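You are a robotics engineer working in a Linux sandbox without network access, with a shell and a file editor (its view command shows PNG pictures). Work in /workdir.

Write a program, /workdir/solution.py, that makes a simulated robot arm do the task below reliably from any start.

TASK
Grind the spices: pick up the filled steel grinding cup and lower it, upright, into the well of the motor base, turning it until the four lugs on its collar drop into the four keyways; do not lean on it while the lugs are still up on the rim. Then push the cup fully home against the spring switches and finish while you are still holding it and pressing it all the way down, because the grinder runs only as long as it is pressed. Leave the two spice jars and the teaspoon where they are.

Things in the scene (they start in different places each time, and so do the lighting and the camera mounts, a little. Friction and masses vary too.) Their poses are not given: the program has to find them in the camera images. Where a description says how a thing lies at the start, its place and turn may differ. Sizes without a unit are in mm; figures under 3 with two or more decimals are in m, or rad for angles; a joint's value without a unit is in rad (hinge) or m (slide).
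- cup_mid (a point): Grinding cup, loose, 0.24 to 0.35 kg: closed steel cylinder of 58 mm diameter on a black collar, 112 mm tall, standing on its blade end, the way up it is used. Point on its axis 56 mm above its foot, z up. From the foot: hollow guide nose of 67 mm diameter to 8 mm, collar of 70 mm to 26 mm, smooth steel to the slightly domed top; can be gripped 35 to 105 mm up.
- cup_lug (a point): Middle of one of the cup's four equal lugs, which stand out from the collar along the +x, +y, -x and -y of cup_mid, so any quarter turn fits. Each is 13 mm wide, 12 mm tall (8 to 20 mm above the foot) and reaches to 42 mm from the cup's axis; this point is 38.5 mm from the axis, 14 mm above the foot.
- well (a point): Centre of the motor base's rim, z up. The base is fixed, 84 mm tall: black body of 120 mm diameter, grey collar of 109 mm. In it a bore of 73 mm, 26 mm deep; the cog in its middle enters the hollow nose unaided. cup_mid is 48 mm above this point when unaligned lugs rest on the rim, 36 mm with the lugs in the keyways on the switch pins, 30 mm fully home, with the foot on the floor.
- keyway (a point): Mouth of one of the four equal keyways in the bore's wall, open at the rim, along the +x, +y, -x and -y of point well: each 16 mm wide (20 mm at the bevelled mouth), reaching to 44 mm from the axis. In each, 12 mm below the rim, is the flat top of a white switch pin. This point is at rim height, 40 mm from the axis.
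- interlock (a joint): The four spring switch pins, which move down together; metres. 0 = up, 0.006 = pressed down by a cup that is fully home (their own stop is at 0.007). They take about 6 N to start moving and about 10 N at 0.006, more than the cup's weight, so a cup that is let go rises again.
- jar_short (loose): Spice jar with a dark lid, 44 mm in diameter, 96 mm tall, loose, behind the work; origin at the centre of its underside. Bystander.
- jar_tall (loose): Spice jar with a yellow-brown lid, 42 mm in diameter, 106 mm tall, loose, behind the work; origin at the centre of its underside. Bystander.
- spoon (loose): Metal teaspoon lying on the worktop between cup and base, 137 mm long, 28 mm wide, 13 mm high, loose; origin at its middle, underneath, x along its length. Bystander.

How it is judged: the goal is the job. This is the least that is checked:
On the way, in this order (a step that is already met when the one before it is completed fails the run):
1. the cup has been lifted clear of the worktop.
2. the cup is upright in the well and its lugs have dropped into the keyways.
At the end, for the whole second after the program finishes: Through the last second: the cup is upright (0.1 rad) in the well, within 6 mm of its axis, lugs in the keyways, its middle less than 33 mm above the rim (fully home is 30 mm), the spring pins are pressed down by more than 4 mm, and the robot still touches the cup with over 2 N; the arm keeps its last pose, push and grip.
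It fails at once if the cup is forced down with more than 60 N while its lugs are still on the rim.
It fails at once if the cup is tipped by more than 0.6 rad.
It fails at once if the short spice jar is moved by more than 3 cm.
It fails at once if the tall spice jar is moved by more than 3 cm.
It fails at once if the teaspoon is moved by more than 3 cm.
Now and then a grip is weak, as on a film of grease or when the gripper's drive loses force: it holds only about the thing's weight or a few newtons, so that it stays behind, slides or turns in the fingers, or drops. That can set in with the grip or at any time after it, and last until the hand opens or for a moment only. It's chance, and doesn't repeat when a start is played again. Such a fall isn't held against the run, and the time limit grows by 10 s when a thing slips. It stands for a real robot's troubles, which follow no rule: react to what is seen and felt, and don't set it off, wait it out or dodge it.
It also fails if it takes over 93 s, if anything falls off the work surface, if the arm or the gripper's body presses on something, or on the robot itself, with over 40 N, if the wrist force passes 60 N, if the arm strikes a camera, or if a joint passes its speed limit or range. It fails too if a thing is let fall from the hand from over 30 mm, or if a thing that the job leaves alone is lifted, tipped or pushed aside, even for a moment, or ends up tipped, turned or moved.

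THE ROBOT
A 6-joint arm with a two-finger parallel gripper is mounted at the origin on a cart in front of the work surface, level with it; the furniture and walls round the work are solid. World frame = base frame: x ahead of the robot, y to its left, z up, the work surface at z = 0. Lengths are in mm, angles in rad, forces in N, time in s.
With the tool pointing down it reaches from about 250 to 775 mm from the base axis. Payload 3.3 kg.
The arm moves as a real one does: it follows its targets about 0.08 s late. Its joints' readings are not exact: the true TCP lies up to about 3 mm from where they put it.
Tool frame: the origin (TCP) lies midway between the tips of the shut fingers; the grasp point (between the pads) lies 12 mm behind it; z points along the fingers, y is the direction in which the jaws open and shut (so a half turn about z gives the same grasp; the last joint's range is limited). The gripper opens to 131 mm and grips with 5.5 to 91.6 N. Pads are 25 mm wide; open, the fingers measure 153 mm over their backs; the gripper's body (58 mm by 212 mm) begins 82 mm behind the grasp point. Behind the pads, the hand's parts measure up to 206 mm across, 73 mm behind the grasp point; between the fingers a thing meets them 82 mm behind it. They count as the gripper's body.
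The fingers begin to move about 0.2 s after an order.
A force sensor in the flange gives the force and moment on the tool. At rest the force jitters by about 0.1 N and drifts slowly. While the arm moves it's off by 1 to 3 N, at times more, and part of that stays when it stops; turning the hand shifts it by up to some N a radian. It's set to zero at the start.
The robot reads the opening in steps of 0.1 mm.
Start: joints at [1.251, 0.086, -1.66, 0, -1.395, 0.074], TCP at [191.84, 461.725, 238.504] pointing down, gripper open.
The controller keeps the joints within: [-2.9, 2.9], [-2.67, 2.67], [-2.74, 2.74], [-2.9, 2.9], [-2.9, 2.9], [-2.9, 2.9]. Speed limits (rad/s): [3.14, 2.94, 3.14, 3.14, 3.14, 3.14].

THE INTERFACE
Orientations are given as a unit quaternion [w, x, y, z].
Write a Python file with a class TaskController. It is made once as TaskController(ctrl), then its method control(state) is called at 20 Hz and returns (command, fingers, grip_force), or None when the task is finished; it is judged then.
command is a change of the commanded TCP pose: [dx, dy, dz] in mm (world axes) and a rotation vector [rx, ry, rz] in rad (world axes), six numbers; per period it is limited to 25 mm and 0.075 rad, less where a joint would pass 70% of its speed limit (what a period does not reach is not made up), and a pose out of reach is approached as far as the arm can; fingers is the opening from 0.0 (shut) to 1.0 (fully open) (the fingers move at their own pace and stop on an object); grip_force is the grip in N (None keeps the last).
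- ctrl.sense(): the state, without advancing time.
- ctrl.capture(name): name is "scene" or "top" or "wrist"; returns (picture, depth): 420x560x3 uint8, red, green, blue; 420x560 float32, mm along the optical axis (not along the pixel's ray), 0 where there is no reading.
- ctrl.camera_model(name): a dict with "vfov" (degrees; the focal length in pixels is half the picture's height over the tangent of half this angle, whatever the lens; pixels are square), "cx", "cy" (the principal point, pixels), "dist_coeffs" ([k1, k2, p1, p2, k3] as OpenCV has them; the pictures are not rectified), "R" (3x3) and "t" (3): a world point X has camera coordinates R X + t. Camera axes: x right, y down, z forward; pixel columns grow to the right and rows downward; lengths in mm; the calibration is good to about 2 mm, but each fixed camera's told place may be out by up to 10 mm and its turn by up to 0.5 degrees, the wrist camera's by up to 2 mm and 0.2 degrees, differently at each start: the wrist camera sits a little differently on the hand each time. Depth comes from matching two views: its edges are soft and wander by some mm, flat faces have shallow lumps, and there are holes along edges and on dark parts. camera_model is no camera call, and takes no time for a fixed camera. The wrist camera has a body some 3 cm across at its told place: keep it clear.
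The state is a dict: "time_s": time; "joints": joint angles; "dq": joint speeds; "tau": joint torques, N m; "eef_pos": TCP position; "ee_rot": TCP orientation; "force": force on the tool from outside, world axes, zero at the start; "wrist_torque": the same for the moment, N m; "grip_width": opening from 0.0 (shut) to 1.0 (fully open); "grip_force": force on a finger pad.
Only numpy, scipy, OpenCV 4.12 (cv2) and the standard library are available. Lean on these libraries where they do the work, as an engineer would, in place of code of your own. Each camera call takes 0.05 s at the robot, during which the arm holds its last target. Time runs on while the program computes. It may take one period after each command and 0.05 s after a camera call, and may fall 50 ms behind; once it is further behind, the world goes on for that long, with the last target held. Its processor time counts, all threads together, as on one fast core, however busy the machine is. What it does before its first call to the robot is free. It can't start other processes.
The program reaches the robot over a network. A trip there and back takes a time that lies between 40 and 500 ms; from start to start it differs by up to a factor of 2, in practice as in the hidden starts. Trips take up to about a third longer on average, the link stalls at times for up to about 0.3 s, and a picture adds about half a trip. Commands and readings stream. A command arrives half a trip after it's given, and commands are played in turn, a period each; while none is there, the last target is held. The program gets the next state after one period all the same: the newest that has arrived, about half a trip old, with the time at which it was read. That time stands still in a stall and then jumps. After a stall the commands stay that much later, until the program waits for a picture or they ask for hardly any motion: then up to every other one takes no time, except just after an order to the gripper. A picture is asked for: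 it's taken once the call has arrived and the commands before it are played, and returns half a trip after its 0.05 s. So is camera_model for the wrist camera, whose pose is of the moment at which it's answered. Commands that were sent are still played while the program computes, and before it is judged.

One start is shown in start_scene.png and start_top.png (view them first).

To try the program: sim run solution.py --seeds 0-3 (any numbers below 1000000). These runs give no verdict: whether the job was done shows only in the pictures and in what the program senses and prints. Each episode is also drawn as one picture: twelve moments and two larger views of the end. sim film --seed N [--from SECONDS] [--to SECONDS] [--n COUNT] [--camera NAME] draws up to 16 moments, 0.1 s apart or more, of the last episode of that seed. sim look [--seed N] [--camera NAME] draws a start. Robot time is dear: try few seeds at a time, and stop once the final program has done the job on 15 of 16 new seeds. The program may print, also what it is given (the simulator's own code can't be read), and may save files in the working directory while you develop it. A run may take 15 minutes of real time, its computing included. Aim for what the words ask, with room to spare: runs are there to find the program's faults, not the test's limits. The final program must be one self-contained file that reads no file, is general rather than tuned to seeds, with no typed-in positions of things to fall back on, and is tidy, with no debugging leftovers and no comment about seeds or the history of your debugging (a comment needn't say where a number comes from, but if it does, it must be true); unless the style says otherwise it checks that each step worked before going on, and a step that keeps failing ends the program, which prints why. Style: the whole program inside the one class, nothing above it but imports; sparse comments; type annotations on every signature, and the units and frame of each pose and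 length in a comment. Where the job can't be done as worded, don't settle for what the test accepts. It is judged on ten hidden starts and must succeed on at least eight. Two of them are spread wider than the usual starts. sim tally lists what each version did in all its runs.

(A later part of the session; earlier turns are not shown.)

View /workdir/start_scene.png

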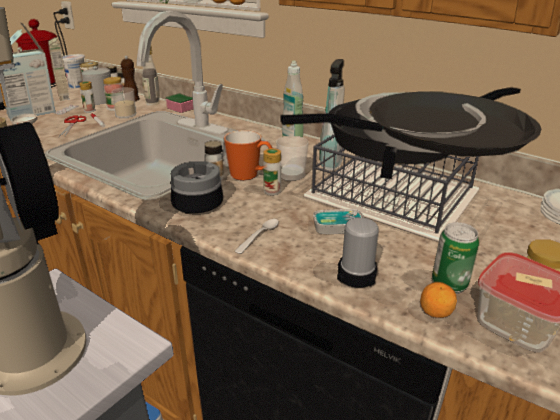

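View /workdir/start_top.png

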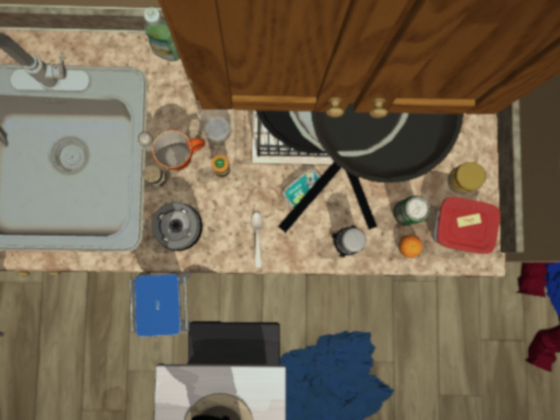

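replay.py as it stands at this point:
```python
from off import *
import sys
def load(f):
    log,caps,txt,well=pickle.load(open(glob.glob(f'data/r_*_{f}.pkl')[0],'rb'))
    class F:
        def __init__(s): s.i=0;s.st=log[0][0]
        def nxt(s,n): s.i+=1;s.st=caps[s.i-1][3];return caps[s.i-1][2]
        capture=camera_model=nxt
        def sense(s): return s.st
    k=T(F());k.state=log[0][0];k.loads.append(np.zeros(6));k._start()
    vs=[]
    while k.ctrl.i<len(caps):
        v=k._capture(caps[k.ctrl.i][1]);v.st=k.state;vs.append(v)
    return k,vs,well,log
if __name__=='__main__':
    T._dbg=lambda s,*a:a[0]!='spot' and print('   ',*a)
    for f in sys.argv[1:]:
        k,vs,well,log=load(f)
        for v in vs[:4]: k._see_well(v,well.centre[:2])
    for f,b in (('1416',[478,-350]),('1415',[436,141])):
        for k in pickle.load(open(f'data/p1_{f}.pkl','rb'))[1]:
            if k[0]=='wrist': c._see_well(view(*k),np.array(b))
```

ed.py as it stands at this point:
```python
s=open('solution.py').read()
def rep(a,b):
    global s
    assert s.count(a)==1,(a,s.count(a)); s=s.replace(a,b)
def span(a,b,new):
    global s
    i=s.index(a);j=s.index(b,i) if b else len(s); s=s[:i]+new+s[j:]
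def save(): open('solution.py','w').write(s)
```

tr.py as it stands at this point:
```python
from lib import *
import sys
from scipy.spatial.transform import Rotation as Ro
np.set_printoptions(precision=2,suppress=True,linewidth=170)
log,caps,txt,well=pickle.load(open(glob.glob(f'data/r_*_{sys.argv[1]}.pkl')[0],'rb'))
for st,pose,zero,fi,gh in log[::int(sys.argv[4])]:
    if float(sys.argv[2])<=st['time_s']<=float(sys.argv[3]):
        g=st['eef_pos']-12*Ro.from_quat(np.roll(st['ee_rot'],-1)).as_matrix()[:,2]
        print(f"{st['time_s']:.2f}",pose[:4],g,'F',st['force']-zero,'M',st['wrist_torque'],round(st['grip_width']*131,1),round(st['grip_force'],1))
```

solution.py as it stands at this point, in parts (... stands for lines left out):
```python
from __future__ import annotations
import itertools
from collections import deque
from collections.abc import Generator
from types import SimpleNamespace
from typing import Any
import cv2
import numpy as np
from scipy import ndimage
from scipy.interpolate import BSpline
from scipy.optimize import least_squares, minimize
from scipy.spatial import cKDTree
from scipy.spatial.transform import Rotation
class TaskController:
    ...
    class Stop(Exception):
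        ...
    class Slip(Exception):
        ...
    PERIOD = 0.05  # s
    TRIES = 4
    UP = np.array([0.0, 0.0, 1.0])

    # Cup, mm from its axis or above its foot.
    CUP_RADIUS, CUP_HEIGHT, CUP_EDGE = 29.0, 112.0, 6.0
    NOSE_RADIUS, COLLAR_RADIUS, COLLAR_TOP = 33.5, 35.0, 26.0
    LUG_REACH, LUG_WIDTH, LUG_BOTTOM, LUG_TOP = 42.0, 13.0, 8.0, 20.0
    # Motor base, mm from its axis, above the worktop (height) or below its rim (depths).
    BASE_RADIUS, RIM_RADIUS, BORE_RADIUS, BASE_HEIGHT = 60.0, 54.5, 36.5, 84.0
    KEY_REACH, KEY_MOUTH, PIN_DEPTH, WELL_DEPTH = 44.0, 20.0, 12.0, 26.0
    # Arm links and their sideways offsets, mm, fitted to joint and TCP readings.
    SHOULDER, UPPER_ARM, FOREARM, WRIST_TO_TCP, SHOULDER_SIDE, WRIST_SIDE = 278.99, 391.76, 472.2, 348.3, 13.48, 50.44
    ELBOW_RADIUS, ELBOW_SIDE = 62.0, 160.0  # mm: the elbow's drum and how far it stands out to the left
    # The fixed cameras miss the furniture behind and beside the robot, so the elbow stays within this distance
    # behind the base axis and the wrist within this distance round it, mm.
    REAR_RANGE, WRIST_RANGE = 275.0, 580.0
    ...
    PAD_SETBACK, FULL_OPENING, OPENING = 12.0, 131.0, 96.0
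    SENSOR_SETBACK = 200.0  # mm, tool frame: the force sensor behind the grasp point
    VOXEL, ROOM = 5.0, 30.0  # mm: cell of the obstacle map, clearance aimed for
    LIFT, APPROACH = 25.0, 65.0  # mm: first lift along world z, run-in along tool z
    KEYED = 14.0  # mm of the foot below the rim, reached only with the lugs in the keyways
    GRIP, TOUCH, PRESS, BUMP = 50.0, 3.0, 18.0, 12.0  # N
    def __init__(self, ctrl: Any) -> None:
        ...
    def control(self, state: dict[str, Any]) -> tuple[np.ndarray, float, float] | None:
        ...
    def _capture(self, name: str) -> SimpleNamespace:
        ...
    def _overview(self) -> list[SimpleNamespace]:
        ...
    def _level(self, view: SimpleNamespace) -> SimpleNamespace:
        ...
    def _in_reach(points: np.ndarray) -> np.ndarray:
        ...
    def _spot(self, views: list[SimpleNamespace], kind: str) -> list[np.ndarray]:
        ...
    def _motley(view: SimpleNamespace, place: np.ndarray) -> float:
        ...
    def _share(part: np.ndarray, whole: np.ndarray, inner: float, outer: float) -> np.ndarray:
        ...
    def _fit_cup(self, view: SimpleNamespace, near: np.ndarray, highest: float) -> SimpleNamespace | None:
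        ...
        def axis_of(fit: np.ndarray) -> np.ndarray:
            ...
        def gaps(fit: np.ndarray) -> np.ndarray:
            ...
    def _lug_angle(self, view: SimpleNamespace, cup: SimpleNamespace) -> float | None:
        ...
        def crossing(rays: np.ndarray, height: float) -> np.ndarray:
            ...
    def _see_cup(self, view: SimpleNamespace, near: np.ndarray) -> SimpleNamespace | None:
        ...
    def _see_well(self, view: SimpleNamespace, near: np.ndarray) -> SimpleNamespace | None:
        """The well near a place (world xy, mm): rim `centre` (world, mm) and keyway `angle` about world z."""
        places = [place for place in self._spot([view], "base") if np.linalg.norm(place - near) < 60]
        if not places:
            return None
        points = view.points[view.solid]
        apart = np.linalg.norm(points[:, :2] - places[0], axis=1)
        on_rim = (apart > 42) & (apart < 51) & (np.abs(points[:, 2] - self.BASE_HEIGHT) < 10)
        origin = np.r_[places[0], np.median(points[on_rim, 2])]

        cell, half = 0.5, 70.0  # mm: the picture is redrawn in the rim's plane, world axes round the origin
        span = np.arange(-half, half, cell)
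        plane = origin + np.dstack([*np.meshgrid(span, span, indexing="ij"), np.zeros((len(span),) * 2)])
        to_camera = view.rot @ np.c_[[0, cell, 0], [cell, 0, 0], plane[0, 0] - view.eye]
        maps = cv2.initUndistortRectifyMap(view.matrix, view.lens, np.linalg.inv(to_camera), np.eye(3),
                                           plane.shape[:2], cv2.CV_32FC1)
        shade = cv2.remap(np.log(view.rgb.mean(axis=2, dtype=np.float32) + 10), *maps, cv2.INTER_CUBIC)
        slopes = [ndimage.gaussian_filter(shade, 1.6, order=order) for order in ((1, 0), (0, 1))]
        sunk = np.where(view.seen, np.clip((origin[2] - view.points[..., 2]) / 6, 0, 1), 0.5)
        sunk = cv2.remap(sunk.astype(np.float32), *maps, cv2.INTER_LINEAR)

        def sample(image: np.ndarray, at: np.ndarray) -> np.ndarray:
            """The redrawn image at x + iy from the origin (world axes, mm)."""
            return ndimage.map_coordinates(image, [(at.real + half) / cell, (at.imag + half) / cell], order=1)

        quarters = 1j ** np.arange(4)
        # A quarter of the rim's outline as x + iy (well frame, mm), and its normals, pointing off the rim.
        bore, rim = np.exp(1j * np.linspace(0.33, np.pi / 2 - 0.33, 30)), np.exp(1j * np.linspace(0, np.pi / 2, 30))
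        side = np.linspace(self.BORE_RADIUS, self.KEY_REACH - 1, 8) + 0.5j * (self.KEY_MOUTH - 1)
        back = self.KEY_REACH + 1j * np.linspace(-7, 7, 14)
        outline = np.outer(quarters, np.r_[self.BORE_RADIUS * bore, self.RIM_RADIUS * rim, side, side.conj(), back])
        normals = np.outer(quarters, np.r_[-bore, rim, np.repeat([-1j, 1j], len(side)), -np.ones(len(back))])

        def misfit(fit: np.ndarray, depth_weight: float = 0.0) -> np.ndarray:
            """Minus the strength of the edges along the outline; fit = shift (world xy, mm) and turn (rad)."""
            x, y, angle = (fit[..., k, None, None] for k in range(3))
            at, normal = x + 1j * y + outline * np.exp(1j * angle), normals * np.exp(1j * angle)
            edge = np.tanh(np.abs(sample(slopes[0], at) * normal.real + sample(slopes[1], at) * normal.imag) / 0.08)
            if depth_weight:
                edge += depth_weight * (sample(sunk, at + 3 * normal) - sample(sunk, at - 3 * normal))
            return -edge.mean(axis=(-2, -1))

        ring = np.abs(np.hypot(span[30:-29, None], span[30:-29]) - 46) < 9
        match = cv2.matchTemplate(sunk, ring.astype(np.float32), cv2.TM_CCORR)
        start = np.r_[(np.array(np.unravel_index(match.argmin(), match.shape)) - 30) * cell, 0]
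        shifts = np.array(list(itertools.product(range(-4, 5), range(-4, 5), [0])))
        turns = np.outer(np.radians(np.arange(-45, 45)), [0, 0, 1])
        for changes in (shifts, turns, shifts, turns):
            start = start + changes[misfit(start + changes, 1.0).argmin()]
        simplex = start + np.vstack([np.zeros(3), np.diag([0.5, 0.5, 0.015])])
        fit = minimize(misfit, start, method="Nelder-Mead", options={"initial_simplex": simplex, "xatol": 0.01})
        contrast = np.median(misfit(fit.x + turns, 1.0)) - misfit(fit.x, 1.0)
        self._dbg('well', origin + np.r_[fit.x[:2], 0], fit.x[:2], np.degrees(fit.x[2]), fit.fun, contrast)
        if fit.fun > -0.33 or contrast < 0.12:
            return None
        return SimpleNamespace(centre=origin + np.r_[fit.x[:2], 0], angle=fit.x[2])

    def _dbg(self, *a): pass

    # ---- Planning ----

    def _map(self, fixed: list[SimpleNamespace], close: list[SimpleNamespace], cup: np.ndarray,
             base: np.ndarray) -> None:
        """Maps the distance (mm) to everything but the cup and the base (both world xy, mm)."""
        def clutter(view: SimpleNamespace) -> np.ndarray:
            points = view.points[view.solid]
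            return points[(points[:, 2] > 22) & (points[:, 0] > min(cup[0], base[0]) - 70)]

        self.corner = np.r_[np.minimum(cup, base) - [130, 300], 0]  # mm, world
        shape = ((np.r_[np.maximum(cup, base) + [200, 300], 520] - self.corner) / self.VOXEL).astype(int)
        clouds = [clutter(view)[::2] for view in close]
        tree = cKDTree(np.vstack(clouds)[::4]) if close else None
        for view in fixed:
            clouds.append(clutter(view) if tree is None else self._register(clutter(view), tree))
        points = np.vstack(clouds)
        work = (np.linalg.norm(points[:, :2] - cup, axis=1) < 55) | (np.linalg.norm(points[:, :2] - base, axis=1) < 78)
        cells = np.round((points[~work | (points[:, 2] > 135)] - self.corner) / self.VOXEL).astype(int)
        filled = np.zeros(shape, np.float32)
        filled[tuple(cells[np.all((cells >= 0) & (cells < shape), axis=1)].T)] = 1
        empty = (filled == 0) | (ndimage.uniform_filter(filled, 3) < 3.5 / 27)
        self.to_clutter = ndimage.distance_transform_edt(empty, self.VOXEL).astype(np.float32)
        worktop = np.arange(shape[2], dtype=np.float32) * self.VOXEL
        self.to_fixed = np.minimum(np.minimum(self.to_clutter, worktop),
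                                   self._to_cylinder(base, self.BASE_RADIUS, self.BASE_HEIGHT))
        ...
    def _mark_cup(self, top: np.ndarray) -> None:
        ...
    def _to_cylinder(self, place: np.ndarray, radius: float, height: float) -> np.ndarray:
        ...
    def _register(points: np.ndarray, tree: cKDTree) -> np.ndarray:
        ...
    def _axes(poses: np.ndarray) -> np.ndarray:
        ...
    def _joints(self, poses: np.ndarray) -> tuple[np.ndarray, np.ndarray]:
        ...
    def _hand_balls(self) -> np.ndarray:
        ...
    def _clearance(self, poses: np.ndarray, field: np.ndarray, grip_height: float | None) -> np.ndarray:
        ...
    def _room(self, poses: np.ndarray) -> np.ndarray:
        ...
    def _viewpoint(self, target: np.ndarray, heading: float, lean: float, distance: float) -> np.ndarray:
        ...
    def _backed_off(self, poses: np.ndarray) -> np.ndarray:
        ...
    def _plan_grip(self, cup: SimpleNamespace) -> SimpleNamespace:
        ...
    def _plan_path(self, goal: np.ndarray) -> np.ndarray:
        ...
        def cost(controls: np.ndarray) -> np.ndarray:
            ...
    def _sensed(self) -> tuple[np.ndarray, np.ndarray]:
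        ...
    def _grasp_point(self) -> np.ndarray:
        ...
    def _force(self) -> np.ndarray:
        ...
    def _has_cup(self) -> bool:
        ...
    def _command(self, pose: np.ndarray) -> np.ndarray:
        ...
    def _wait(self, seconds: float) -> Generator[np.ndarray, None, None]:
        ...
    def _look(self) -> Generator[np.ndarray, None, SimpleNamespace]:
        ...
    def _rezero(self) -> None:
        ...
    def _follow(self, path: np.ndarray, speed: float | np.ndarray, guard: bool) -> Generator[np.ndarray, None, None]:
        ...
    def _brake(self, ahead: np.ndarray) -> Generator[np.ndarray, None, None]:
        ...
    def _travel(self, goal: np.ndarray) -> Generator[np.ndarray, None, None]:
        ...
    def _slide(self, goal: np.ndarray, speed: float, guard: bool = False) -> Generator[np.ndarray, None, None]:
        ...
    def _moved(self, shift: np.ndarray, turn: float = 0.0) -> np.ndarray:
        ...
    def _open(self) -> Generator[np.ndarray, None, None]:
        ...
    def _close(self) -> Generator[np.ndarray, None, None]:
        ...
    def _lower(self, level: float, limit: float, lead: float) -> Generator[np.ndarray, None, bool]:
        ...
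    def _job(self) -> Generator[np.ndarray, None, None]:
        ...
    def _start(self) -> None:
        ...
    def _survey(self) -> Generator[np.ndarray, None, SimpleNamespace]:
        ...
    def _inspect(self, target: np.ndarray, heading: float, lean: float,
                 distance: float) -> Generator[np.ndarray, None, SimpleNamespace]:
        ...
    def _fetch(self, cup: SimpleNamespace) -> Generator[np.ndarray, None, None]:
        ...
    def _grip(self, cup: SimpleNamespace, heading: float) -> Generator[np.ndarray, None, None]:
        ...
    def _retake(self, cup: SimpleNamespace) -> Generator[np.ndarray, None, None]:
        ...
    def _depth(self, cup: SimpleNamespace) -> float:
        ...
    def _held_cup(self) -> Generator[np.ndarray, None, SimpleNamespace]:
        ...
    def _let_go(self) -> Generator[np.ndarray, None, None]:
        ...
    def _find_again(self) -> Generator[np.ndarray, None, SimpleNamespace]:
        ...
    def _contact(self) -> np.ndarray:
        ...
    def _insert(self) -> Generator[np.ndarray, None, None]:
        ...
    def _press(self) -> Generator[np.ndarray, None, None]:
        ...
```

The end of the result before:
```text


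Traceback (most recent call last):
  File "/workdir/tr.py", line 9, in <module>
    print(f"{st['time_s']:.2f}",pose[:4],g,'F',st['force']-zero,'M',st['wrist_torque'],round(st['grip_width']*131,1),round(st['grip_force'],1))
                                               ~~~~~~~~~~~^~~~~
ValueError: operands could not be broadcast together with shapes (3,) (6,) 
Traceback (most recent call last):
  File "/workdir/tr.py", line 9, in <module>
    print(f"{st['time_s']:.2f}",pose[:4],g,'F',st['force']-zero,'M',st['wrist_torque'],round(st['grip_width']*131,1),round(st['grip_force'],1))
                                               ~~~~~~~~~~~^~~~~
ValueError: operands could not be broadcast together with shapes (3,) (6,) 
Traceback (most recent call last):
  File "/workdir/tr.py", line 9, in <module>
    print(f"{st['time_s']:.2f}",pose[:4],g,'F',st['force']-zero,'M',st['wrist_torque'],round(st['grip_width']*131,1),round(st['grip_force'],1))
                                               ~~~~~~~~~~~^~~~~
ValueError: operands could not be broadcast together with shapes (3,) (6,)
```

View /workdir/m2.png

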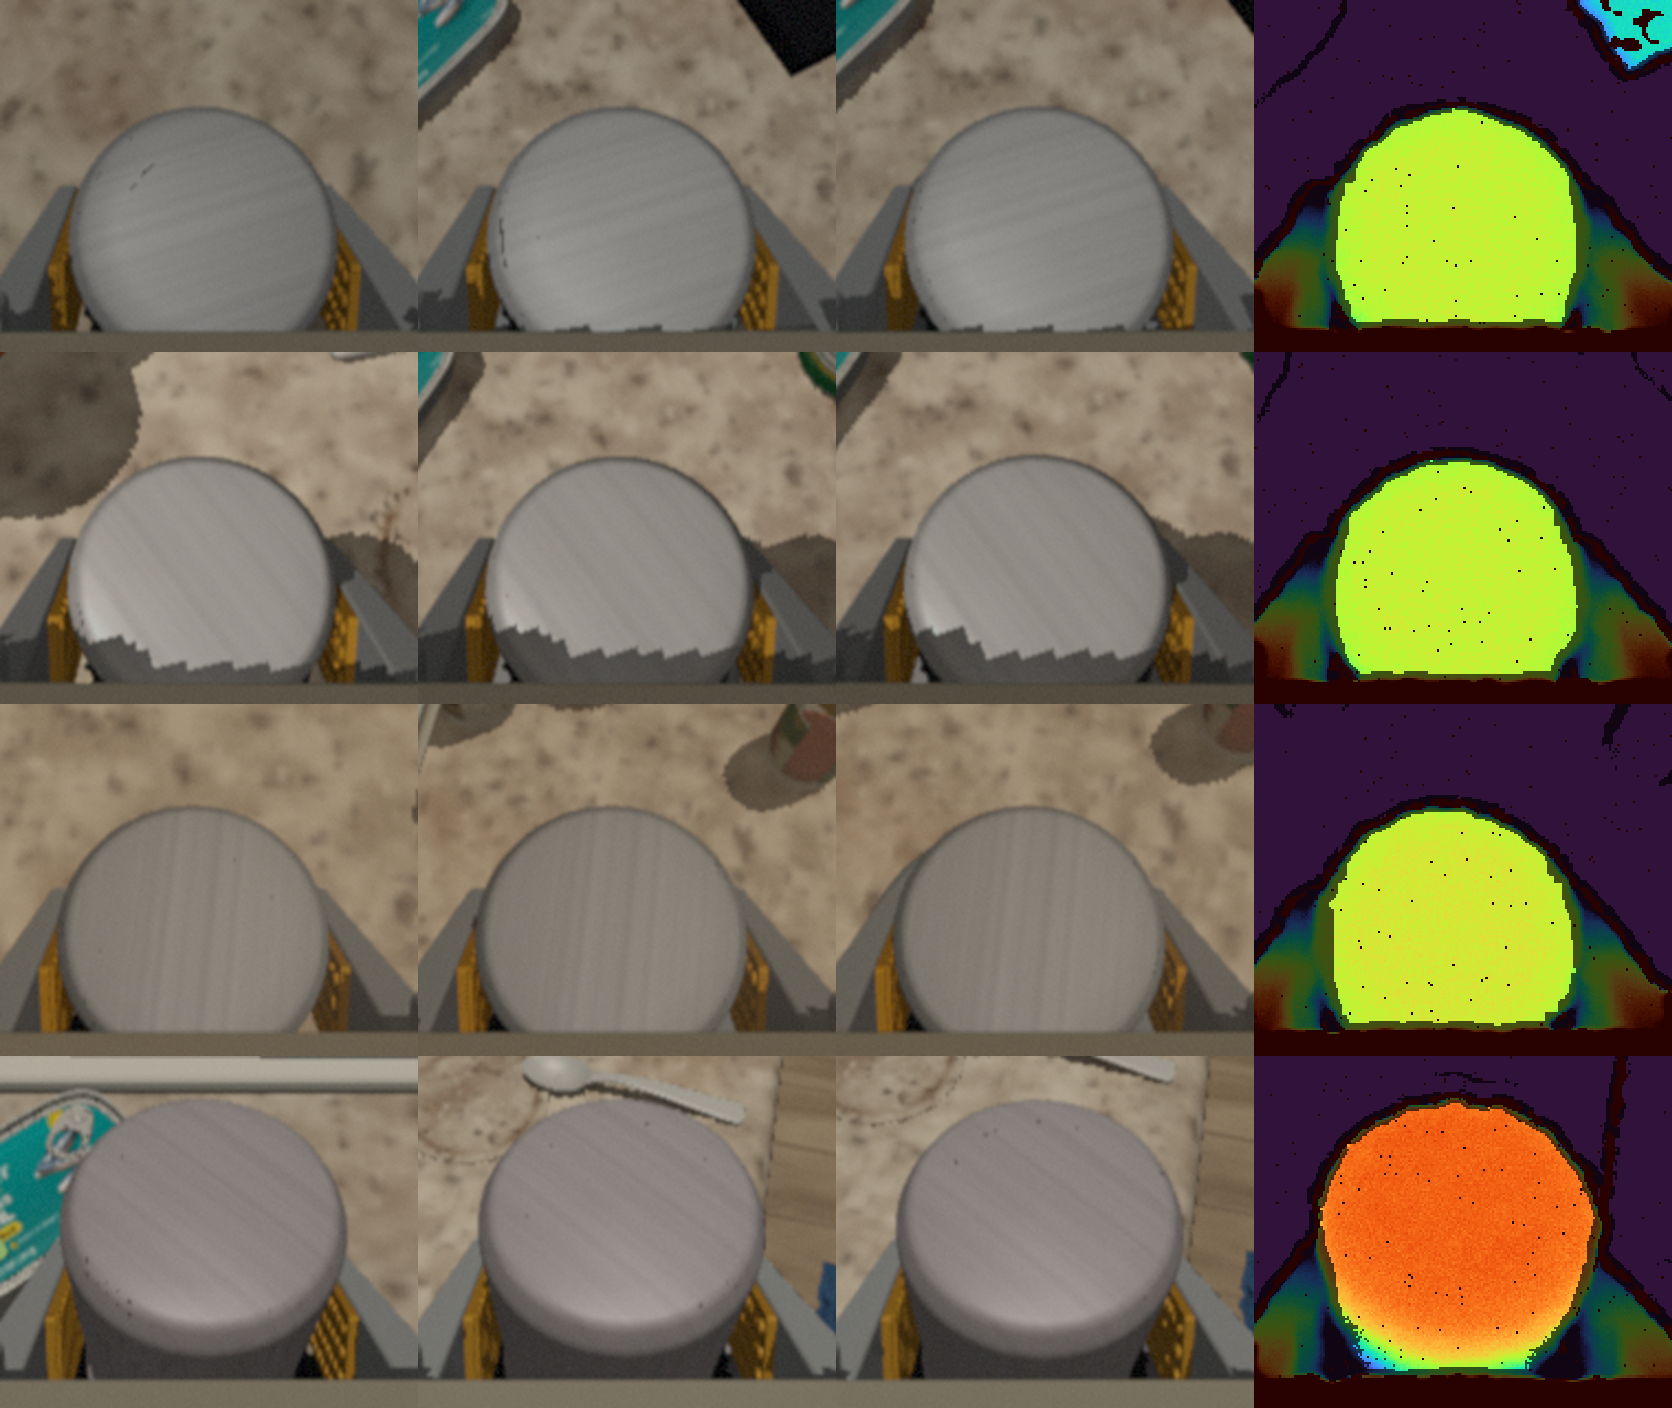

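```bash
cd /workdir; sed -i "s/st\['force'\]-zero,'M',st\['wrist_torque'\]/st['force']-zero[:3],'M',st['wrist_torque']-zero[3:]/" tr.py; python3 tr.py 1941 61 92 18 | cut -c1-115; echo; python3 tr.py 1945 30 49 10| cut -c1-115; echo; python3 tr.py 1943 38 45 4| cut -c1-115
python3 - <<'E'
from replay import *
T._dbg=lambda s,*a:None
r=[]
for f,i in (('1941',2),('1942',2),('1943',2),('1945',2),('1945',1),('1786',2)):
    k,vs,well,log=load(f);v=vs[i];w=k._see_well(v,well.centre[:2])
    sp=np.arange(-62,62,.22);X,Y=np.meshgrid(sp,sp);z=(X+1j*Y)*np.exp(1j*w.angle)
    P=w.centre+np.dstack([z.real,z.imag,0*X]);uv=cv2.projectPoints(((P-v.eye)@v.rot.T).reshape(-1,3),np.zeros(3),np.zeros(3),v.matrix,v.lens)[0].reshape(*X.shape,2).astype(np.float32)
    im=np.clip(cv2.remap(v.rgb[...,::-1],uv,None,2)*1.4,0,255).astype(np.uint8);R=np.hypot(X,Y);a,b=np.maximum(abs(X),abs(Y)),np.minimum(abs(X),abs(Y))
    m=(abs(R-36.5)<.06)|(abs(R-54.5)<.06)|((abs(a-44)<.11)&(b<10))|((abs(b-10)<.11)&(a<44)&(a>35));im[m]=(0,0,255);r.append(im)
cv2.imwrite('m2.png',np.vstack([np.hstack(r[:3]),np.hstack(r[3:])]))
E
```

View /workdir/m2.png

```text
61.80 [ 445.32 -278.91  151.15   -0.15] [ 446.14 -278.43  149.14] F [-2.06 -1.64  7.55] M [-0.24 -0.42 -0.1 ] 57.3 
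62.70 [ 445.31 -278.94  150.85   -0.15] [ 444.76 -277.81  149.66] F [-0.04  0.03 -0.16] M [0.02 0.   0.01] 57.3 50.
63.60 [ 445.31 -278.94  149.55   -0.15] [ 445.28 -278.8   150.98] F [-0.43 -0.    0.11] M [0.02 0.02 0.02] 57.3 50.
64.50 [ 445.31 -278.94  149.55   -0.15] [ 445.88 -279.45  151.2 ] F [-0.8   0.05  0.  ] M [0.02 0.   0.02] 57.3 50.
65.40 [ 445.31 -278.94  148.53   -0.15] [ 445.33 -279.06  149.94] F [-0.3   0.05 -0.13] M [0.02 0.01 0.01] 57.3 50.
66.30 [ 445.31 -278.94  147.3    -0.15] [ 445.33 -278.96  148.46] F [-0.24  0.05  0.04] M [0.02 0.   0.01] 57.3 50.
67.21 [ 445.31 -278.94  146.15   -0.15] [ 445.21 -279.1   147.18] F [0.05 0.09 0.09] M [0.03 0.   0.02] 57.3 50.0
68.10 [ 445.31 -278.94  144.93   -0.15] [ 445.25 -279.07  146.15] F [-0.36  0.09  0.26] M [0.02 0.   0.02] 57.3 50.
68.99 [ 445.31 -278.94  144.74   -0.15] [ 445.27 -279.03  145.15] F [-0.53 -0.05  0.13] M [0.02 0.02 0.02] 57.3 50.
69.90 [ 445.31 -278.94  144.74   -0.15] [ 445.26 -279.02  145.14] F [-0.28 -0.15  0.07] M [0.04 0.   0.02] 57.3 50.
70.81 [ 445.31 -278.94  144.74   -0.15] [ 445.28 -279.04  145.18] F [-0.33  0.14  0.24] M [0.03 0.01 0.02] 57.3 50.
71.69 [ 445.31 -278.94  144.74   -0.15] [ 445.26 -279.04  145.15] F [-0.3   0.16 -0.03] M [0.02 0.01 0.01] 57.3 50.
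72.60 [ 445.31 -278.94  144.74   -0.15] [ 445.27 -279.01  145.16] F [-0.4  -0.09  0.26] M [0.03 0.01 0.01] 57.3 50.
73.51 [ 445.31 -278.94  144.74   -0.15] [ 445.26 -279.04  145.16] F [-0.2   0.15  0.29] M [0.02 0.01 0.02] 57.3 50.
74.38 [ 445.31 -278.94  144.74   -0.15] [ 445.26 -279.01  145.14] F [-0.42 -0.25  0.27] M [0.02 0.01 0.01] 57.3 50.
75.30 [ 445.31 -278.94  144.74   -0.15] [ 445.27 -279.04  145.17] F [-0.61 -0.16  0.19] M [ 0.03  0.01 -0.  ] 57.3 
76.19 [ 445.31 -278.94  142.33   -0.15] [ 445.49 -279.14  144.71] F [-0.43 -0.19  0.07] M [ 0.02 -0.01  0.02] 57.3 
77.09 [ 445.31 -278.94  140.74   -0.15] [ 445.31 -278.88  141.82] F [-0.52 -0.04  0.22] M [0.   0.01 0.02] 57.3 50.
78.00 [ 445.31 -278.94  140.74   -0.15] [ 445.29 -278.97  141.14] F [-0.63  0.11  0.3 ] M [ 0.03 -0.01  0.02] 57.3 
78.88 [ 445.31 -278.94  140.74   -0.15] [ 445.21 -279.1   141.14] F [-0.52  0.03  0.15] M [ 0.03 -0.    0.01] 57.3 
79.80 [ 445.31 -278.94  140.74   -0.15] [ 445.2  -279.11  141.13] F [-0.55 -0.02  0.02] M [0.03 0.   0.02] 57.3 50.
80.70 [ 445.31 -278.94  140.74   -0.15] [ 445.21 -279.11  141.15] F [-0.61 -0.11 -0.04] M [ 0.03 -0.01  0.01] 57.3 
81.60 [ 445.31 -278.94  140.74   -0.15] [ 445.19 -279.11  141.14] F [-0.42  0.21  0.13] M [0.03 0.01 0.01] 57.3 50.
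83.30 [ 445.31 -278.94  139.95   -0.15] [ 445.2  -279.1   141.14] F [-0.47 -0.07  0.15] M [0.02 0.02 0.02] 57.3 50.
84.22 [ 445.31 -278.94  138.72   -0.15] [ 445.27 -279.1   139.98] F [-0.32  0.17  0.07] M [0.03 0.   0.03] 57.3 50.
85.11 [ 445.31 -278.94  137.34   -0.15] [ 445.27 -279.04  138.79] F [-0.26 -0.43  0.2 ] M [ 0.02 -0.    0.  ] 57.3 
86.02 [ 445.31 -278.94  136.06   -0.15] [ 445.56 -279.11  137.99] F [-0.18  0.47  3.11] M [ 0.24 -0.29  0.07] 57.3 
86.93 [ 445.31 -278.94  134.26   -0.15] [ 445.53 -279.09  136.41] F [1.11 0.62 7.24] M [ 0.26 -0.89  0.06] 57.3 50.
87.80 [ 445.31 -278.94  132.23   -0.15] [ 445.46 -279.12  134.42] F [1.51 0.48 7.75] M [ 0.33 -1.15  0.1 ] 57.3 50.
88.72 [ 445.31 -278.94  130.21   -0.15] [ 445.57 -279.1   132.49] F [0.63 1.19 9.3 ] M [ 0.35 -1.1   0.09] 57.3 50.
89.63 [ 445.31 -278.94  128.85   -0.15] [ 445.96 -279.35  131.77] F [-7.09  4.6  25.16] M [ 1.4  -1.3   0.55] 57.3 
91.36 [ 445.31 -278.94  128.85   -0.15] [ 446.11 -279.44  131.73] F [-11.94   6.4   32.85] M [ 1.83 -1.25  0.76] 57

30.06 [435.72  79.01 156.19  -1.35] [435.58  79.33 168.1 ] F [-0.17  0.09  0.06] M [ 0.   -0.02 -0.  ] 57.4 50.0
30.57 [435.76  79.06 147.05  -1.35] [434.98  78.92 155.44] F [ 0.02 -0.57  0.03] M [-0.01 -0.01 -0.  ] 57.4 50.0
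31.07 [435.76  79.06 147.05  -1.35] [435.47  78.58 146.52] F [-0.23 -0.01  0.2 ] M [ 0.   -0.02  0.  ] 57.4 50.0
31.57 [435.76  79.06 145.9   -1.35] [435.53  78.57 146.55] F [ 0.11 -0.02 -0.07] M [0.   0.02 0.01] 57.4 50.0
32.08 [435.76  79.06 144.87  -1.35] [435.96  78.97 146.25] F [ 0.24  0.3  -0.15] M [-0. -0. -0.] 57.4 50.0
32.58 [435.76  79.06 143.76  -1.35] [435.64  78.72 144.64] F [-0.06 -0.36 -0.13] M [ 0.    0.   -0.01] 57.4 50.0
33.07 [435.76  79.06 142.61  -1.35] [435.69  78.7  143.58] F [0.15 0.24 0.02] M [-0.    0.02  0.01] 57.4 50.0
33.55 [435.76  79.06 141.46  -1.35] [435.63  78.74 142.42] F [ 0.26 -0.23  0.01] M [-0.    0.01 -0.  ] 57.4 50.0
34.08 [435.76  79.06 140.31  -1.35] [435.66  78.73 141.22] F [ 0.29 -0.03 -0.4 ] M [-0.    0.01 -0.01] 57.4 50.0
34.57 [435.76  79.06 139.16  -1.35] [435.71  78.74 140.14] F [ 0.37  0.16 -0.45] M [ 0.01 -0.01 -0.  ] 57.4 50.0
35.07 [435.76  79.06 138.01  -1.35] [435.65  78.7  138.94] F [ 0.03  0.12 -0.33] M [0.01 0.   0.  ] 57.4 50.0
35.55 [435.76  79.06 136.86  -1.35] [435.73  78.57 137.86] F [-0.25  0.17  0.16] M [ 0.    0.   -0.01] 57.4 50.0
36.08 [435.76  79.06 135.71  -1.35] [435.65  78.6  136.6 ] F [ 0.32  0.09 -0.14] M [-0.    0.02 -0.01] 57.4 50.0
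36.57 [435.76  79.06 134.55  -1.35] [435.7   78.59 135.5 ] F [-0.1   0.2   0.09] M [0.01 0.01 0.01] 57.4 50.0
37.07 [435.76  79.06 133.4   -1.35] [435.72  78.56 134.44] F [-0.12 -0.39  0.47] M [-0.13  0.02 -0.02] 57.4 50.0
37.58 [435.76  79.06 132.6   -1.35] [435.8   78.42 133.61] F [ 0.48 -1.38  4.79] M [-0.97 -0.    0.01] 57.4 50.0
38.67 [435.76  79.06 134.16  -1.35] [435.73  78.42 132.44] F [ 0.6  -4.9   2.85] M [-1.37 -0.14  0.14] 57.4 50.0
39.17 [436.76  79.06 134.45  -1.35] [435.75  78.43 132.43] F [ 0.77 -5.02  2.79] M [-1.37 -0.16  0.14] 57.4 50.0
39.67 [436.76  79.03 134.1   -1.35] [435.88  78.71 132.52] F [-0.46 -6.05  1.36] M [-1.37  0.04 -0.04] 57.4 50.0
40.18 [436.75  78.89 132.95  -1.35] [435.89  78.71 132.53] F [-0.38 -6.26  1.19] M [-1.38  0.06 -0.02] 57.4 50.0
40.67 [436.75  78.75 131.8   -1.35] [435.88  78.7  132.51] F [-0.57 -6.28  1.52] M [-1.4   0.09 -0.05] 57.4 50.0
41.18 [436.73  78.61 131.02  -1.35] [435.87  78.69 132.52] F [-1.08 -6.22  1.83] M [-1.51  0.18 -0.13] 57.4 50.0
41.67 [436.7   78.45 131.02  -1.35] [435.87  78.7  132.54] F [-1.07 -6.61  1.86] M [-1.57  0.26 -0.17] 57.4 50.0
42.18 [436.67  78.3  131.02  -1.35] [435.87  78.69 132.53] F [-1.43 -6.66  2.01] M [-1.59  0.26 -0.16] 57.4 50.0
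42.66 [436.64  78.14 131.02  -1.35] [435.87  78.68 132.52] F [-1.32 -6.35  2.04] M [-1.51  0.27 -0.17] 57.4 50.0
43.17 [436.61  78.02 131.02  -1.35] [435.9   78.5  132.51] F [-1.26 -5.68  1.58] M [-1.3   0.22 -0.14] 57.4 50.0
43.68 [436.59  77.9  131.02  -1.35] [435.93  78.47 132.53] F [-1.29 -5.08  1.43] M [-1.26  0.22 -0.16] 57.4 50.0
44.17 [436.56  77.8  131.02  -1.35] [435.93  78.43 132.51] F [-1.29 -5.03  1.49] M [-1.2   0.22 -0.14] 57.4 50.0
44.67 [436.53  77.7  131.02  -1.35] [435.94  78.39 132.52] F [-1.32 -4.61  1.42] M [-1.17  0.22 -0.15] 57.4 50.0
45.18 [436.5   77.61 131.02  -1.35] [436.09  78.35 132.41] F [-1.64 -4.8   1.74] M [-1.2   0.31 -0.19] 57.4 50.0
45.67 [436.47  77.52 131.02  -1.35] [436.14  78.34 132.35] F [-1.77 -4.94  1.7 ] M [-1.23  0.29 -0.2 ] 57.4 50.0
46.17 [436.44  77.43 131.02  -1.35] [436.18  78.3  132.31] F [-1.63 -4.57  1.66] M [-1.19  0.31 -0.2 ] 57.4 50.0
46.67 [436.41  77.34 131.02  -1.35] [436.25  78.27 132.26] F [-1.66 -4.48  1.58] M [-1.18  0.32 -0.23] 57.4 50.0
47.17 [436.37  77.25 130.2   -1.35] [436.29  78.26 132.24] F [-1.68 -4.48  1.39] M [-1.17  0.34 -0.24] 57.4 50.0
47.66 [436.34  77.16 128.98  -1.35] [436.31  78.19 131.76] F [-0.48 -5.23  3.08] M [-1.46  0.07 -0.03] 57.4 50.0
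48.78 [436.34  77.16 128.98  -1.35] [436.27  78.1  130.75] F [ 0.27 -5.43  3.51] M [-1.6  -0.03  0.1 ] 57.4 50.0

38.42 [455.83  79.27 138.26   0.21] [455.81  78.69 137.98] F [-0.05 -0.09  0.  ] M [-0.    0.01 -0.01] 57.3 50.0
38.62 [455.83  79.27 137.82   0.21] [455.8   78.7  137.97] F [-0.09  0.08 -0.08] M [-0.    0.01  0.  ] 57.3 50.0
38.82 [455.83  79.27 137.22   0.21] [455.82  78.69 137.98] F [-0.14 -0.25  0.09] M [-0.01  0.02 -0.  ] 57.3 50.0
39.02 [455.83  79.27 136.63   0.21] [456.16  78.81 138.22] F [-0.33  0.05 -0.01] M [-0.01 -0.01  0.  ] 57.3 50.0
39.22 [455.83  79.27 136.17   0.21] [455.93  78.69 137.25] F [-0.56  0.25  0.21] M [-0.01  0.01 -0.  ] 57.3 50.0
39.42 [455.83  79.27 135.58   0.21] [455.87  78.73 136.53] F [-0.41 -0.03  0.04] M [-0.    0.    0.01] 57.3 50.0
39.61 [455.83  79.27 134.99   0.21] [455.9   78.71 136.11] F [-0.    0.03  0.16] M [-0.   -0.01  0.  ] 57.3 50.0
39.82 [455.83  79.27 134.4    0.21] [455.88  78.72 135.47] F [-0.56  0.14  0.06] M [-0.01  0.01  0.01] 57.3 50.0
40.02 [455.83  79.27 133.8    0.21] [455.92  78.75 134.92] F [-0.69 -0.19  0.83] M [ 0.06 -0.03  0.02] 57.3 50.0
40.21 [455.83  79.27 133.21   0.21] [456.1   78.79 134.88] F [-1.46  0.12  2.4 ] M [0.14 0.06 0.05] 57.4 50.0
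40.42 [455.83  79.26 132.62   0.21] [456.29  78.82 134.52] F [-2.67 -0.14  5.99] M [ 0.25 -0.02  0.07] 57.4 50.0
40.60 [455.82  79.26 132.03   0.21] [456.25  78.81 133.85] F [-1.79 -0.03  6.45] M [ 0.32 -0.17  0.06] 57.4 50.0
40.82 [455.82  79.26 131.44   0.21] [456.19  78.8  133.11] F [-1.36 -0.09  7.04] M [ 0.31 -0.32  0.02] 57.4 50.0
41.02 [455.82  79.26 130.85   0.21] [456.15  78.79 132.48] F [-1.06  0.2   7.55] M [ 0.35 -0.42  0.01] 57.4 50.0
41.22 [455.82  79.26 130.26   0.21] [456.12  78.78 131.86] F [-0.24 -0.23  7.58] M [ 0.37 -0.55 -0.  ] 57.4 50.0
41.41 [455.82  79.26 129.67   0.21] [456.13  78.79 131.31] F [-0.78 -0.2   8.29] M [ 0.39 -0.56 -0.01] 57.4 50.0
41.62 [455.82  79.26 129.08   0.21] [456.15  78.79 130.74] F [-1.2  -0.12  8.45] M [ 0.39 -0.54  0.  ] 57.4 50.0
41.81 [455.82  79.26 128.49   0.21] [456.17  78.8  130.2 ] F [-1.56 -0.29  9.3 ] M [ 0.38 -0.56  0.01] 57.4 50.0
42.02 [455.82  79.26 127.9    0.21] [456.18  78.81 129.61] F [-1.82 -0.26  9.32] M [ 0.38 -0.54  0.  ] 57.4 50.0
42.22 [455.82  79.26 127.31   0.21] [456.21  78.8  129.06] F [-1.88 -0.39  9.72] M [ 0.39 -0.53 -0.01] 57.4 50.0
42.42 [455.81  79.26 126.72   0.21] [456.38  78.83 128.78] F [-5.55 -1.24 15.  ] M [ 0.45 -0.36  0.06] 57.4 50.0
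42.62 [455.78  79.25 126.42   0.21] [456.63  78.86 128.74] F [-10.43  -2.3   21.33] M [ 0.5  -0.06  0.16] 57.4 50.0
42.81 [455.78  79.25 126.42   0.21] [456.97  78.91 128.76] F [-12.92  -3.55  25.82] M [ 0.48 -0.03  0.15] 57.4 50.0
43.52 [455.78  79.25 126.42   0.21] [457.58  79.   128.67] F [-12.01  -4.33  27.72] M [ 0.41 -0.51 -0.08] 57.4 50.0
43.72 [455.78  79.25 126.42   0.21] [457.56  79.   128.65] F [-11.81  -4.02  27.69] M [ 0.4  -0.51 -0.06] 57.4 50.0
43.92 [455.78  79.25 126.42   0.21] [457.55  79.01 128.65] F [-11.69  -4.12  27.71] M [ 0.4  -0.49 -0.06] 57.4 50.0
44.12 [455.78  79.25 126.42   0.21] [457.56  78.99 128.65] F [-12.08  -4.21  27.8 ] M [ 0.4  -0.5  -0.08] 57.4 50.0
44.32 [455.78  79.25 126.42   0.21] [457.56  79.01 128.66] F [-12.01  -4.3   27.71] M [ 0.4  -0.5  -0.07] 57.4 50.0
44.52 [455.78  79.25 126.42   0.21] [457.56  79.01 128.66] F [-11.95  -4.06  27.78] M [ 0.41 -0.52 -0.08] 57.4 50.0
```

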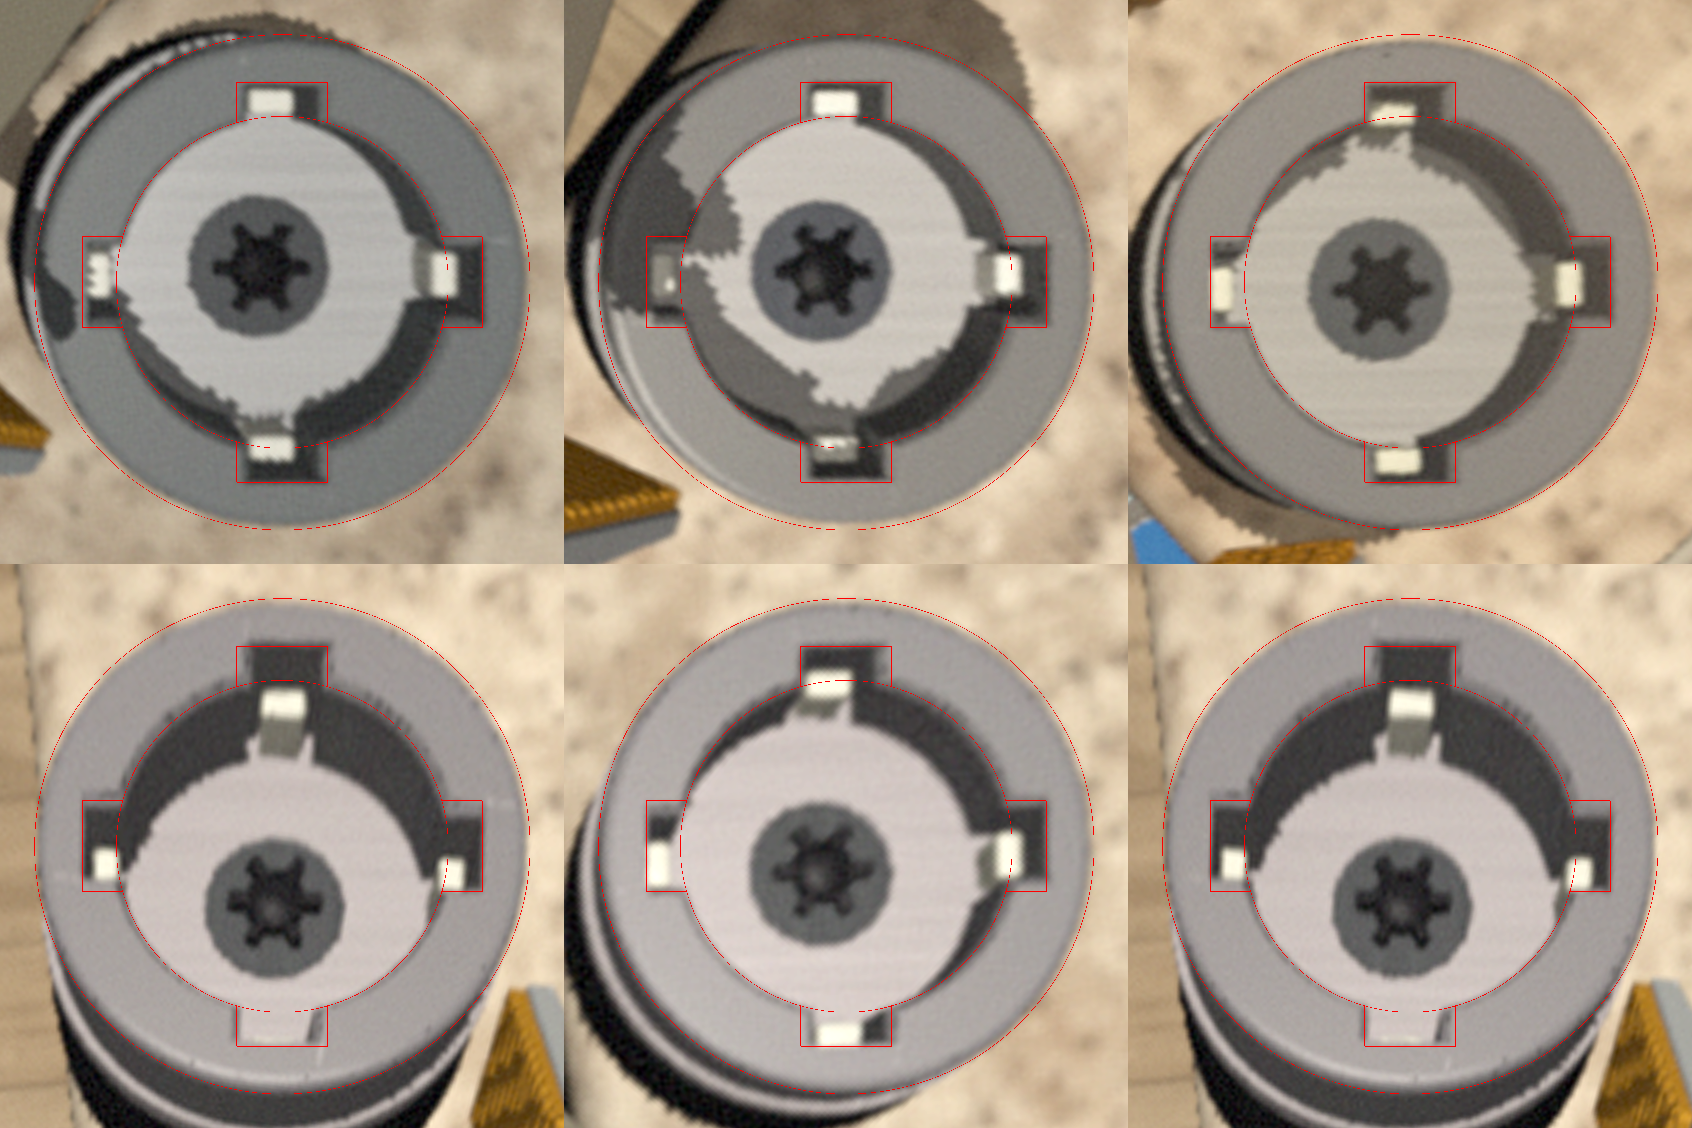

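```bash
cd /workdir; python3 - <<'E'
from ed import *
span("        cell, half = 0.5, 70.0","    def _dbg",'''        bore, rim = np.exp(1j * np.linspace(0.33, np.pi / 2 - 0.33, 30)), np.exp(1j * np.linspace(0, np.pi / 2, 30))
        side = np.linspace(self.BORE_RADIUS, self.KEY_REACH - 1, 8) + 0.25j * (self.KEY_WIDTH + self.KEY_MOUTH)
        back = self.KEY_REACH + 1j * np.linspace(-7, 7, 14)
        quarter = np.r_[self.BORE_RADIUS * bore, self.RIM_RADIUS * rim, side, side.conj(), back]
        normals = np.r_[-bore, rim, np.repeat([-1j, 1j], len(side)), -np.ones(len(back))]
        quarters = 1j ** np.arange(4)
        well = self._trace(view, origin, np.kron(quarters, quarter), np.kron(quarters, normals), True)
        self._dbg('well', well.centre, np.degrees(well.angle), well.strength)
        return well if well.strength > 0.35 else None

    @staticmethod
    def _trace(view: SimpleNamespace, origin: np.ndarray, outline: np.ndarray, normals: np.ndarray,
               may_turn: bool) -> SimpleNamespace:
        """Fits the outline of a level face near `origin` (world, mm) to the edges in the picture.

        The outline and its outward normals are x + iy (world axes, mm). Gives the face's `centre` (world, mm),
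        its `angle` about world z and the edges' `strength`, from 0 to 1.
        """
        cell, half = 0.5, 70.0  # mm: the picture is redrawn in the face's plane, world axes round the origin
        span = np.arange(-half, half, cell)
        to_camera = view.rot @ np.c_[[0, cell, 0], [cell, 0, 0], origin - [half, half, 0] - view.eye]
        maps = cv2.initUndistortRectifyMap(view.matrix, view.lens, np.linalg.inv(to_camera), np.eye(3),
                                           (len(span), len(span)), cv2.CV_32FC1)
        shade = cv2.remap(np.log(view.rgb.astype(np.float32) + 10), *maps, cv2.INTER_CUBIC)
        shade = cv2.GaussianBlur(shade, (0, 0), 1.6)
        slopes = [np.gradient(channel) for channel in (shade.mean(axis=2), shade[..., 0] - shade[..., 2])]
        sunk = np.where(view.seen, np.clip((origin[2] - view.points[..., 2]) / 6, 0, 1), 0.5)
        sunk = cv2.remap(sunk.astype(np.float32), *maps, cv2.INTER_LINEAR)

        def sample(image: np.ndarray, at: np.ndarray) -> np.ndarray:
            return ndimage.map_coordinates(image, [(at.real + half) / cell, (at.imag + half) / cell], order=1)

        def misfit(fit: np.ndarray, with_depth: bool = False) -> np.ndarray:
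            """Minus the edges' strength; fit = shift (world xy, mm) and turn (rad)."""
            turn = np.exp(1j * may_turn * fit[..., 2:])
            at, normal = fit[..., :1] + 1j * fit[..., 1:2] + outline * turn, normals * turn
            steps = [sample(dx, at) * normal.real + sample(dy, at) * normal.imag for dx, dy in slopes]
            edge = np.tanh(np.hypot(*steps) / 0.08)
            if with_depth:
                edge += sample(sunk, at + 3 * normal) - sample(sunk, at - 3 * normal)
            return -edge.mean(axis=-1)

        shifts = np.array(list(itertools.product(range(-4, 5), range(-4, 5), [0])))
        turns = np.outer(np.radians(np.arange(-45, 45)), [0, 0, 1])
        start = np.zeros(3)
        for changes in (2.5 * shifts, shifts, turns, shifts) if may_turn else (2 * shifts, shifts / 2):
            start = start + changes[misfit(start + changes, True).argmin()]
        simplex = start + np.vstack([np.zeros(3), np.diag([0.5, 0.5, 0.015])])
        fit = minimize(misfit, start, method="Nelder-Mead", options={"initial_simplex": simplex, "maxfev": 90})
        return SimpleNamespace(centre=origin + np.r_[fit.x[:2], 0], angle=may_turn * fit.x[2], strength=-fit.fun)

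    def _trace_top(self, view: SimpleNamespace, cup: SimpleNamespace) -> np.ndarray:
        """The centre of the held cup's top (world xy, mm) from its far outline; the hand hides the near side."""
        arc = np.exp(1j * (self.pose[3] + np.linspace(-1.7, 1.7, 90)))
        return self._trace(view, cup.top - 0.75 * self.CUP_EDGE * self.UP, self.CUP_RADIUS * arc, arc, False).centre[:2]

''')
rep("KEY_REACH, KEY_MOUTH, PIN_DEPTH, WELL_DEPTH = 44.0,","KEY_REACH, KEY_WIDTH, KEY_MOUTH, PIN_DEPTH, WELL_DEPTH = 44.0, 16.0,")
rep("60.0, 54.5,","60.0, 54.0,")
save()
E
cat > o3.py <<'E'
from replay import *
T._dbg=lambda s,*a:None
for f,true in (('1941',(445.27,-279.1)),('1942',(427.6,-275.5)),('1943',(455.9,78.7)),('1945',(435.7,78.3)),('1786',(0,0)),('1787',(0,0))):
    k,vs,well,log=load(f);print(f)
    for v in vs[1:3]:
        t=time.time();w=k._see_well(v,well.centre[:2]);print('  well',w.centre,round(np.degrees(w.angle),1),round(w.strength,2),round(time.time()-t,2))
    cup=k._see_cup(vs[3],k._spot(k.fixed,'cup')[0])
    def normal(v,c):
        p=v.points[v.solid];p=p[(abs(p[:,2])<9)&(np.linalg.norm(p[:,:2]-c[:2],axis=1)<160)]
        for _ in range(4):
            A=np.c_[p[:,:2],np.ones(len(p))];x=np.linalg.lstsq(A,p[:,2],rcond=None)[0];r=p[:,2]-A@x;p=p[abs(r)<2*r.std()]
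        return -x[:2]
    print('  axis',cup.axis,'normal cup',normal(vs[3],cup.top),'well',normal(vs[2],w.centre))
    for v in vs[4:8]:
        k.state=v.st;g=k._grasp_point();tool=k._sensed()[1];h=np.arctan2(tool[0,1],-tool[1,1]);k.pose=np.r_[g,h,0]
        cu=k._fit_cup(v,g[:2],g[2]-35);o=[]
        for R in (28.5,29,29.5):
            arc=np.exp(1j*(h+np.linspace(-1.7,1.7,90)));r=k._trace(v,cu.top-[0,0,4.5],R*arc,arc,False);o+=[Ro.from_euler('z',-h).apply(r.centre-g)[:2].round(2),round(r.strength,2)]
        print('  ',*o,'pred',w.centre[:2]-(k._trace_top(v,cu)-g[:2])-true)
E
python3 o3.py
```

```text
1941
  well [ 443.274 -277.083   83.847] -45.2 0.69 0.1
  well [ 442.48  -278.001   82.831] -44.1 0.69 0.11
  axis [ 0.001 -0.006  1.   ] normal cup [ 0.001 -0.008] well [-0.002 -0.009]
   [-3.08 -0.9 ] 0.61 [-3.68 -1.08] 0.6 [-4.24 -1.34] 0.58 pred [-0.592  4.243]
   [-2.85 -0.9 ] 0.62 [-3.56 -0.95] 0.61 [-4.11 -1.29] 0.59 pred [0.87  1.503]
   [-2.83 -0.86] 0.61 [-3.5  -1.03] 0.6 [-4.1  -1.25] 0.58 pred [0.823 1.591]
   [-2.87 -0.86] 0.6 [-3.46 -1.01] 0.6 [-5.73 -1.69] 0.59 pred [0.783 1.572]
1942
  well [ 428.722 -275.361   83.939] -37.8 0.69 0.1
  well [ 426.104 -275.053   80.678] -38.5 0.7 0.11
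  axis [ 0.007 -0.006  1.   ] normal cup [ 0.002 -0.003] well [-0.001 -0.008]
   [-2.25  0.04] 0.68 [-2.46  0.86] 0.67 [-2.96  1.1 ] 0.66 pred [ 0.664 -1.013]
   [-2.25 -0.02] 0.7 [-2.8  -0.52] 0.69 [-3.46 -0.77] 0.68 pred [ 1.319 -0.004]
   [-1.94 -0.24] 0.66 [-2.45 -0.75] 0.65 [-3.05 -0.9 ] 0.65 pred [1.06  0.336]
   [-1.92  0.03] 0.66 [-2.46 -0.7 ] 0.65 [-3.05 -0.87] 0.65 pred [1.057 0.294]
1943
  well [454.641  77.989  80.358] 39.9 0.62 0.1
  well [454.154  81.138  81.737] 40.3 0.66 0.1
  axis [ 0.001 -0.003  1.   ] normal cup [-0.003 -0.006] well [ 0.002 -0.008]
   [-2.09  1.96] 0.59 [-2.76  1.95] 0.56 [-3.37  1.53] 0.56 pred [1.102 0.628]
   [-2.15  2.06] 0.6 [-2.7   1.96] 0.58 [-3.28  1.36] 0.58 pred [1.311 1.089]
   [-2.06  2.02] 0.6 [-2.69  2.15] 0.58 [-3.23  1.7 ] 0.56 pred [1.335 0.896]
   [-2.12  2.1 ] 0.57 [-2.71  2.41] 0.56 [-3.27  1.99] 0.55 pred [1.404 0.641]
1945
  well [435.607  77.986  80.847] 8.1 0.69 0.1
  well [435.744  78.89   83.276] 5.9 0.68 0.09
  axis [ 0.006 -0.012  1.   ] normal cup [-0.003 -0.013] well [-0.002 -0.004]
   [-1.72  0.13] 0.58 [-1.86  0.59] 0.58 [-2.57  0.85] 0.56 pred [ 1.892 -0.03 ]
   [-1.73 -0.14] 0.61 [-2.32 -0.31] 0.58 [-2.76 -0.68] 0.54 pred [ 0.852 -1.601]
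   [-1.97 -0.03] 0.53 [-2.54 -0.48] 0.49 [-3.02 -0.79] 0.48 pred [ 1.071 -1.78 ]
   [-1.84 -0.12] 0.53 [-2.54 -0.19] 0.49 [-2.9 -0.9] 0.48 pred [ 0.779 -1.852]
1786
  well [435.834  77.331  81.007] 8.1 0.69 0.1
  well [436.224  79.187  83.074] 5.8 0.68 0.1
  axis [-0.003 -0.012  1.   ] normal cup [-0.004 -0.012] well [-0.002 -0.005]
   [-1.53  0.21] 0.71 [-1.83  0.82] 0.71 [-2.39  1.35] 0.72 pred [438.199  79.511]
   [-3.9   0.21] 0.5 [-4.66  0.14] 0.47 [-3.79 -1.17] 0.49 pred [437.104  74.611]
   [-4.04  0.16] 0.51 [-4.7   0.16] 0.48 [-5.23 -0.49] 0.44 pred [437.098  74.57 ]
1787
  well [ 443.565 -278.378   84.641] -45.2 0.69 0.11
  well [ 442.953 -277.537   83.632] -44.9 0.72 0.1
  axis [ 0.003 -0.011  1.   ] normal cup [ 0.    -0.003] well [-0.001 -0.008]
   [-1.69 -0.52] 0.66 [-2.3  -0.79] 0.63 [-2.88 -0.32] 0.62 pred [ 445.175 -278.528]
   [-1.69 -0.95] 0.58 [-2.22 -0.8 ] 0.56 [-2.65 -0.03] 0.6 pred [ 445.166 -276.719]
   [-2.53 -1.46] 0.59 [-3.42 -1.33] 0.58 [-3.93 -1.56] 0.55 pred [ 446.363 -276.183]
```

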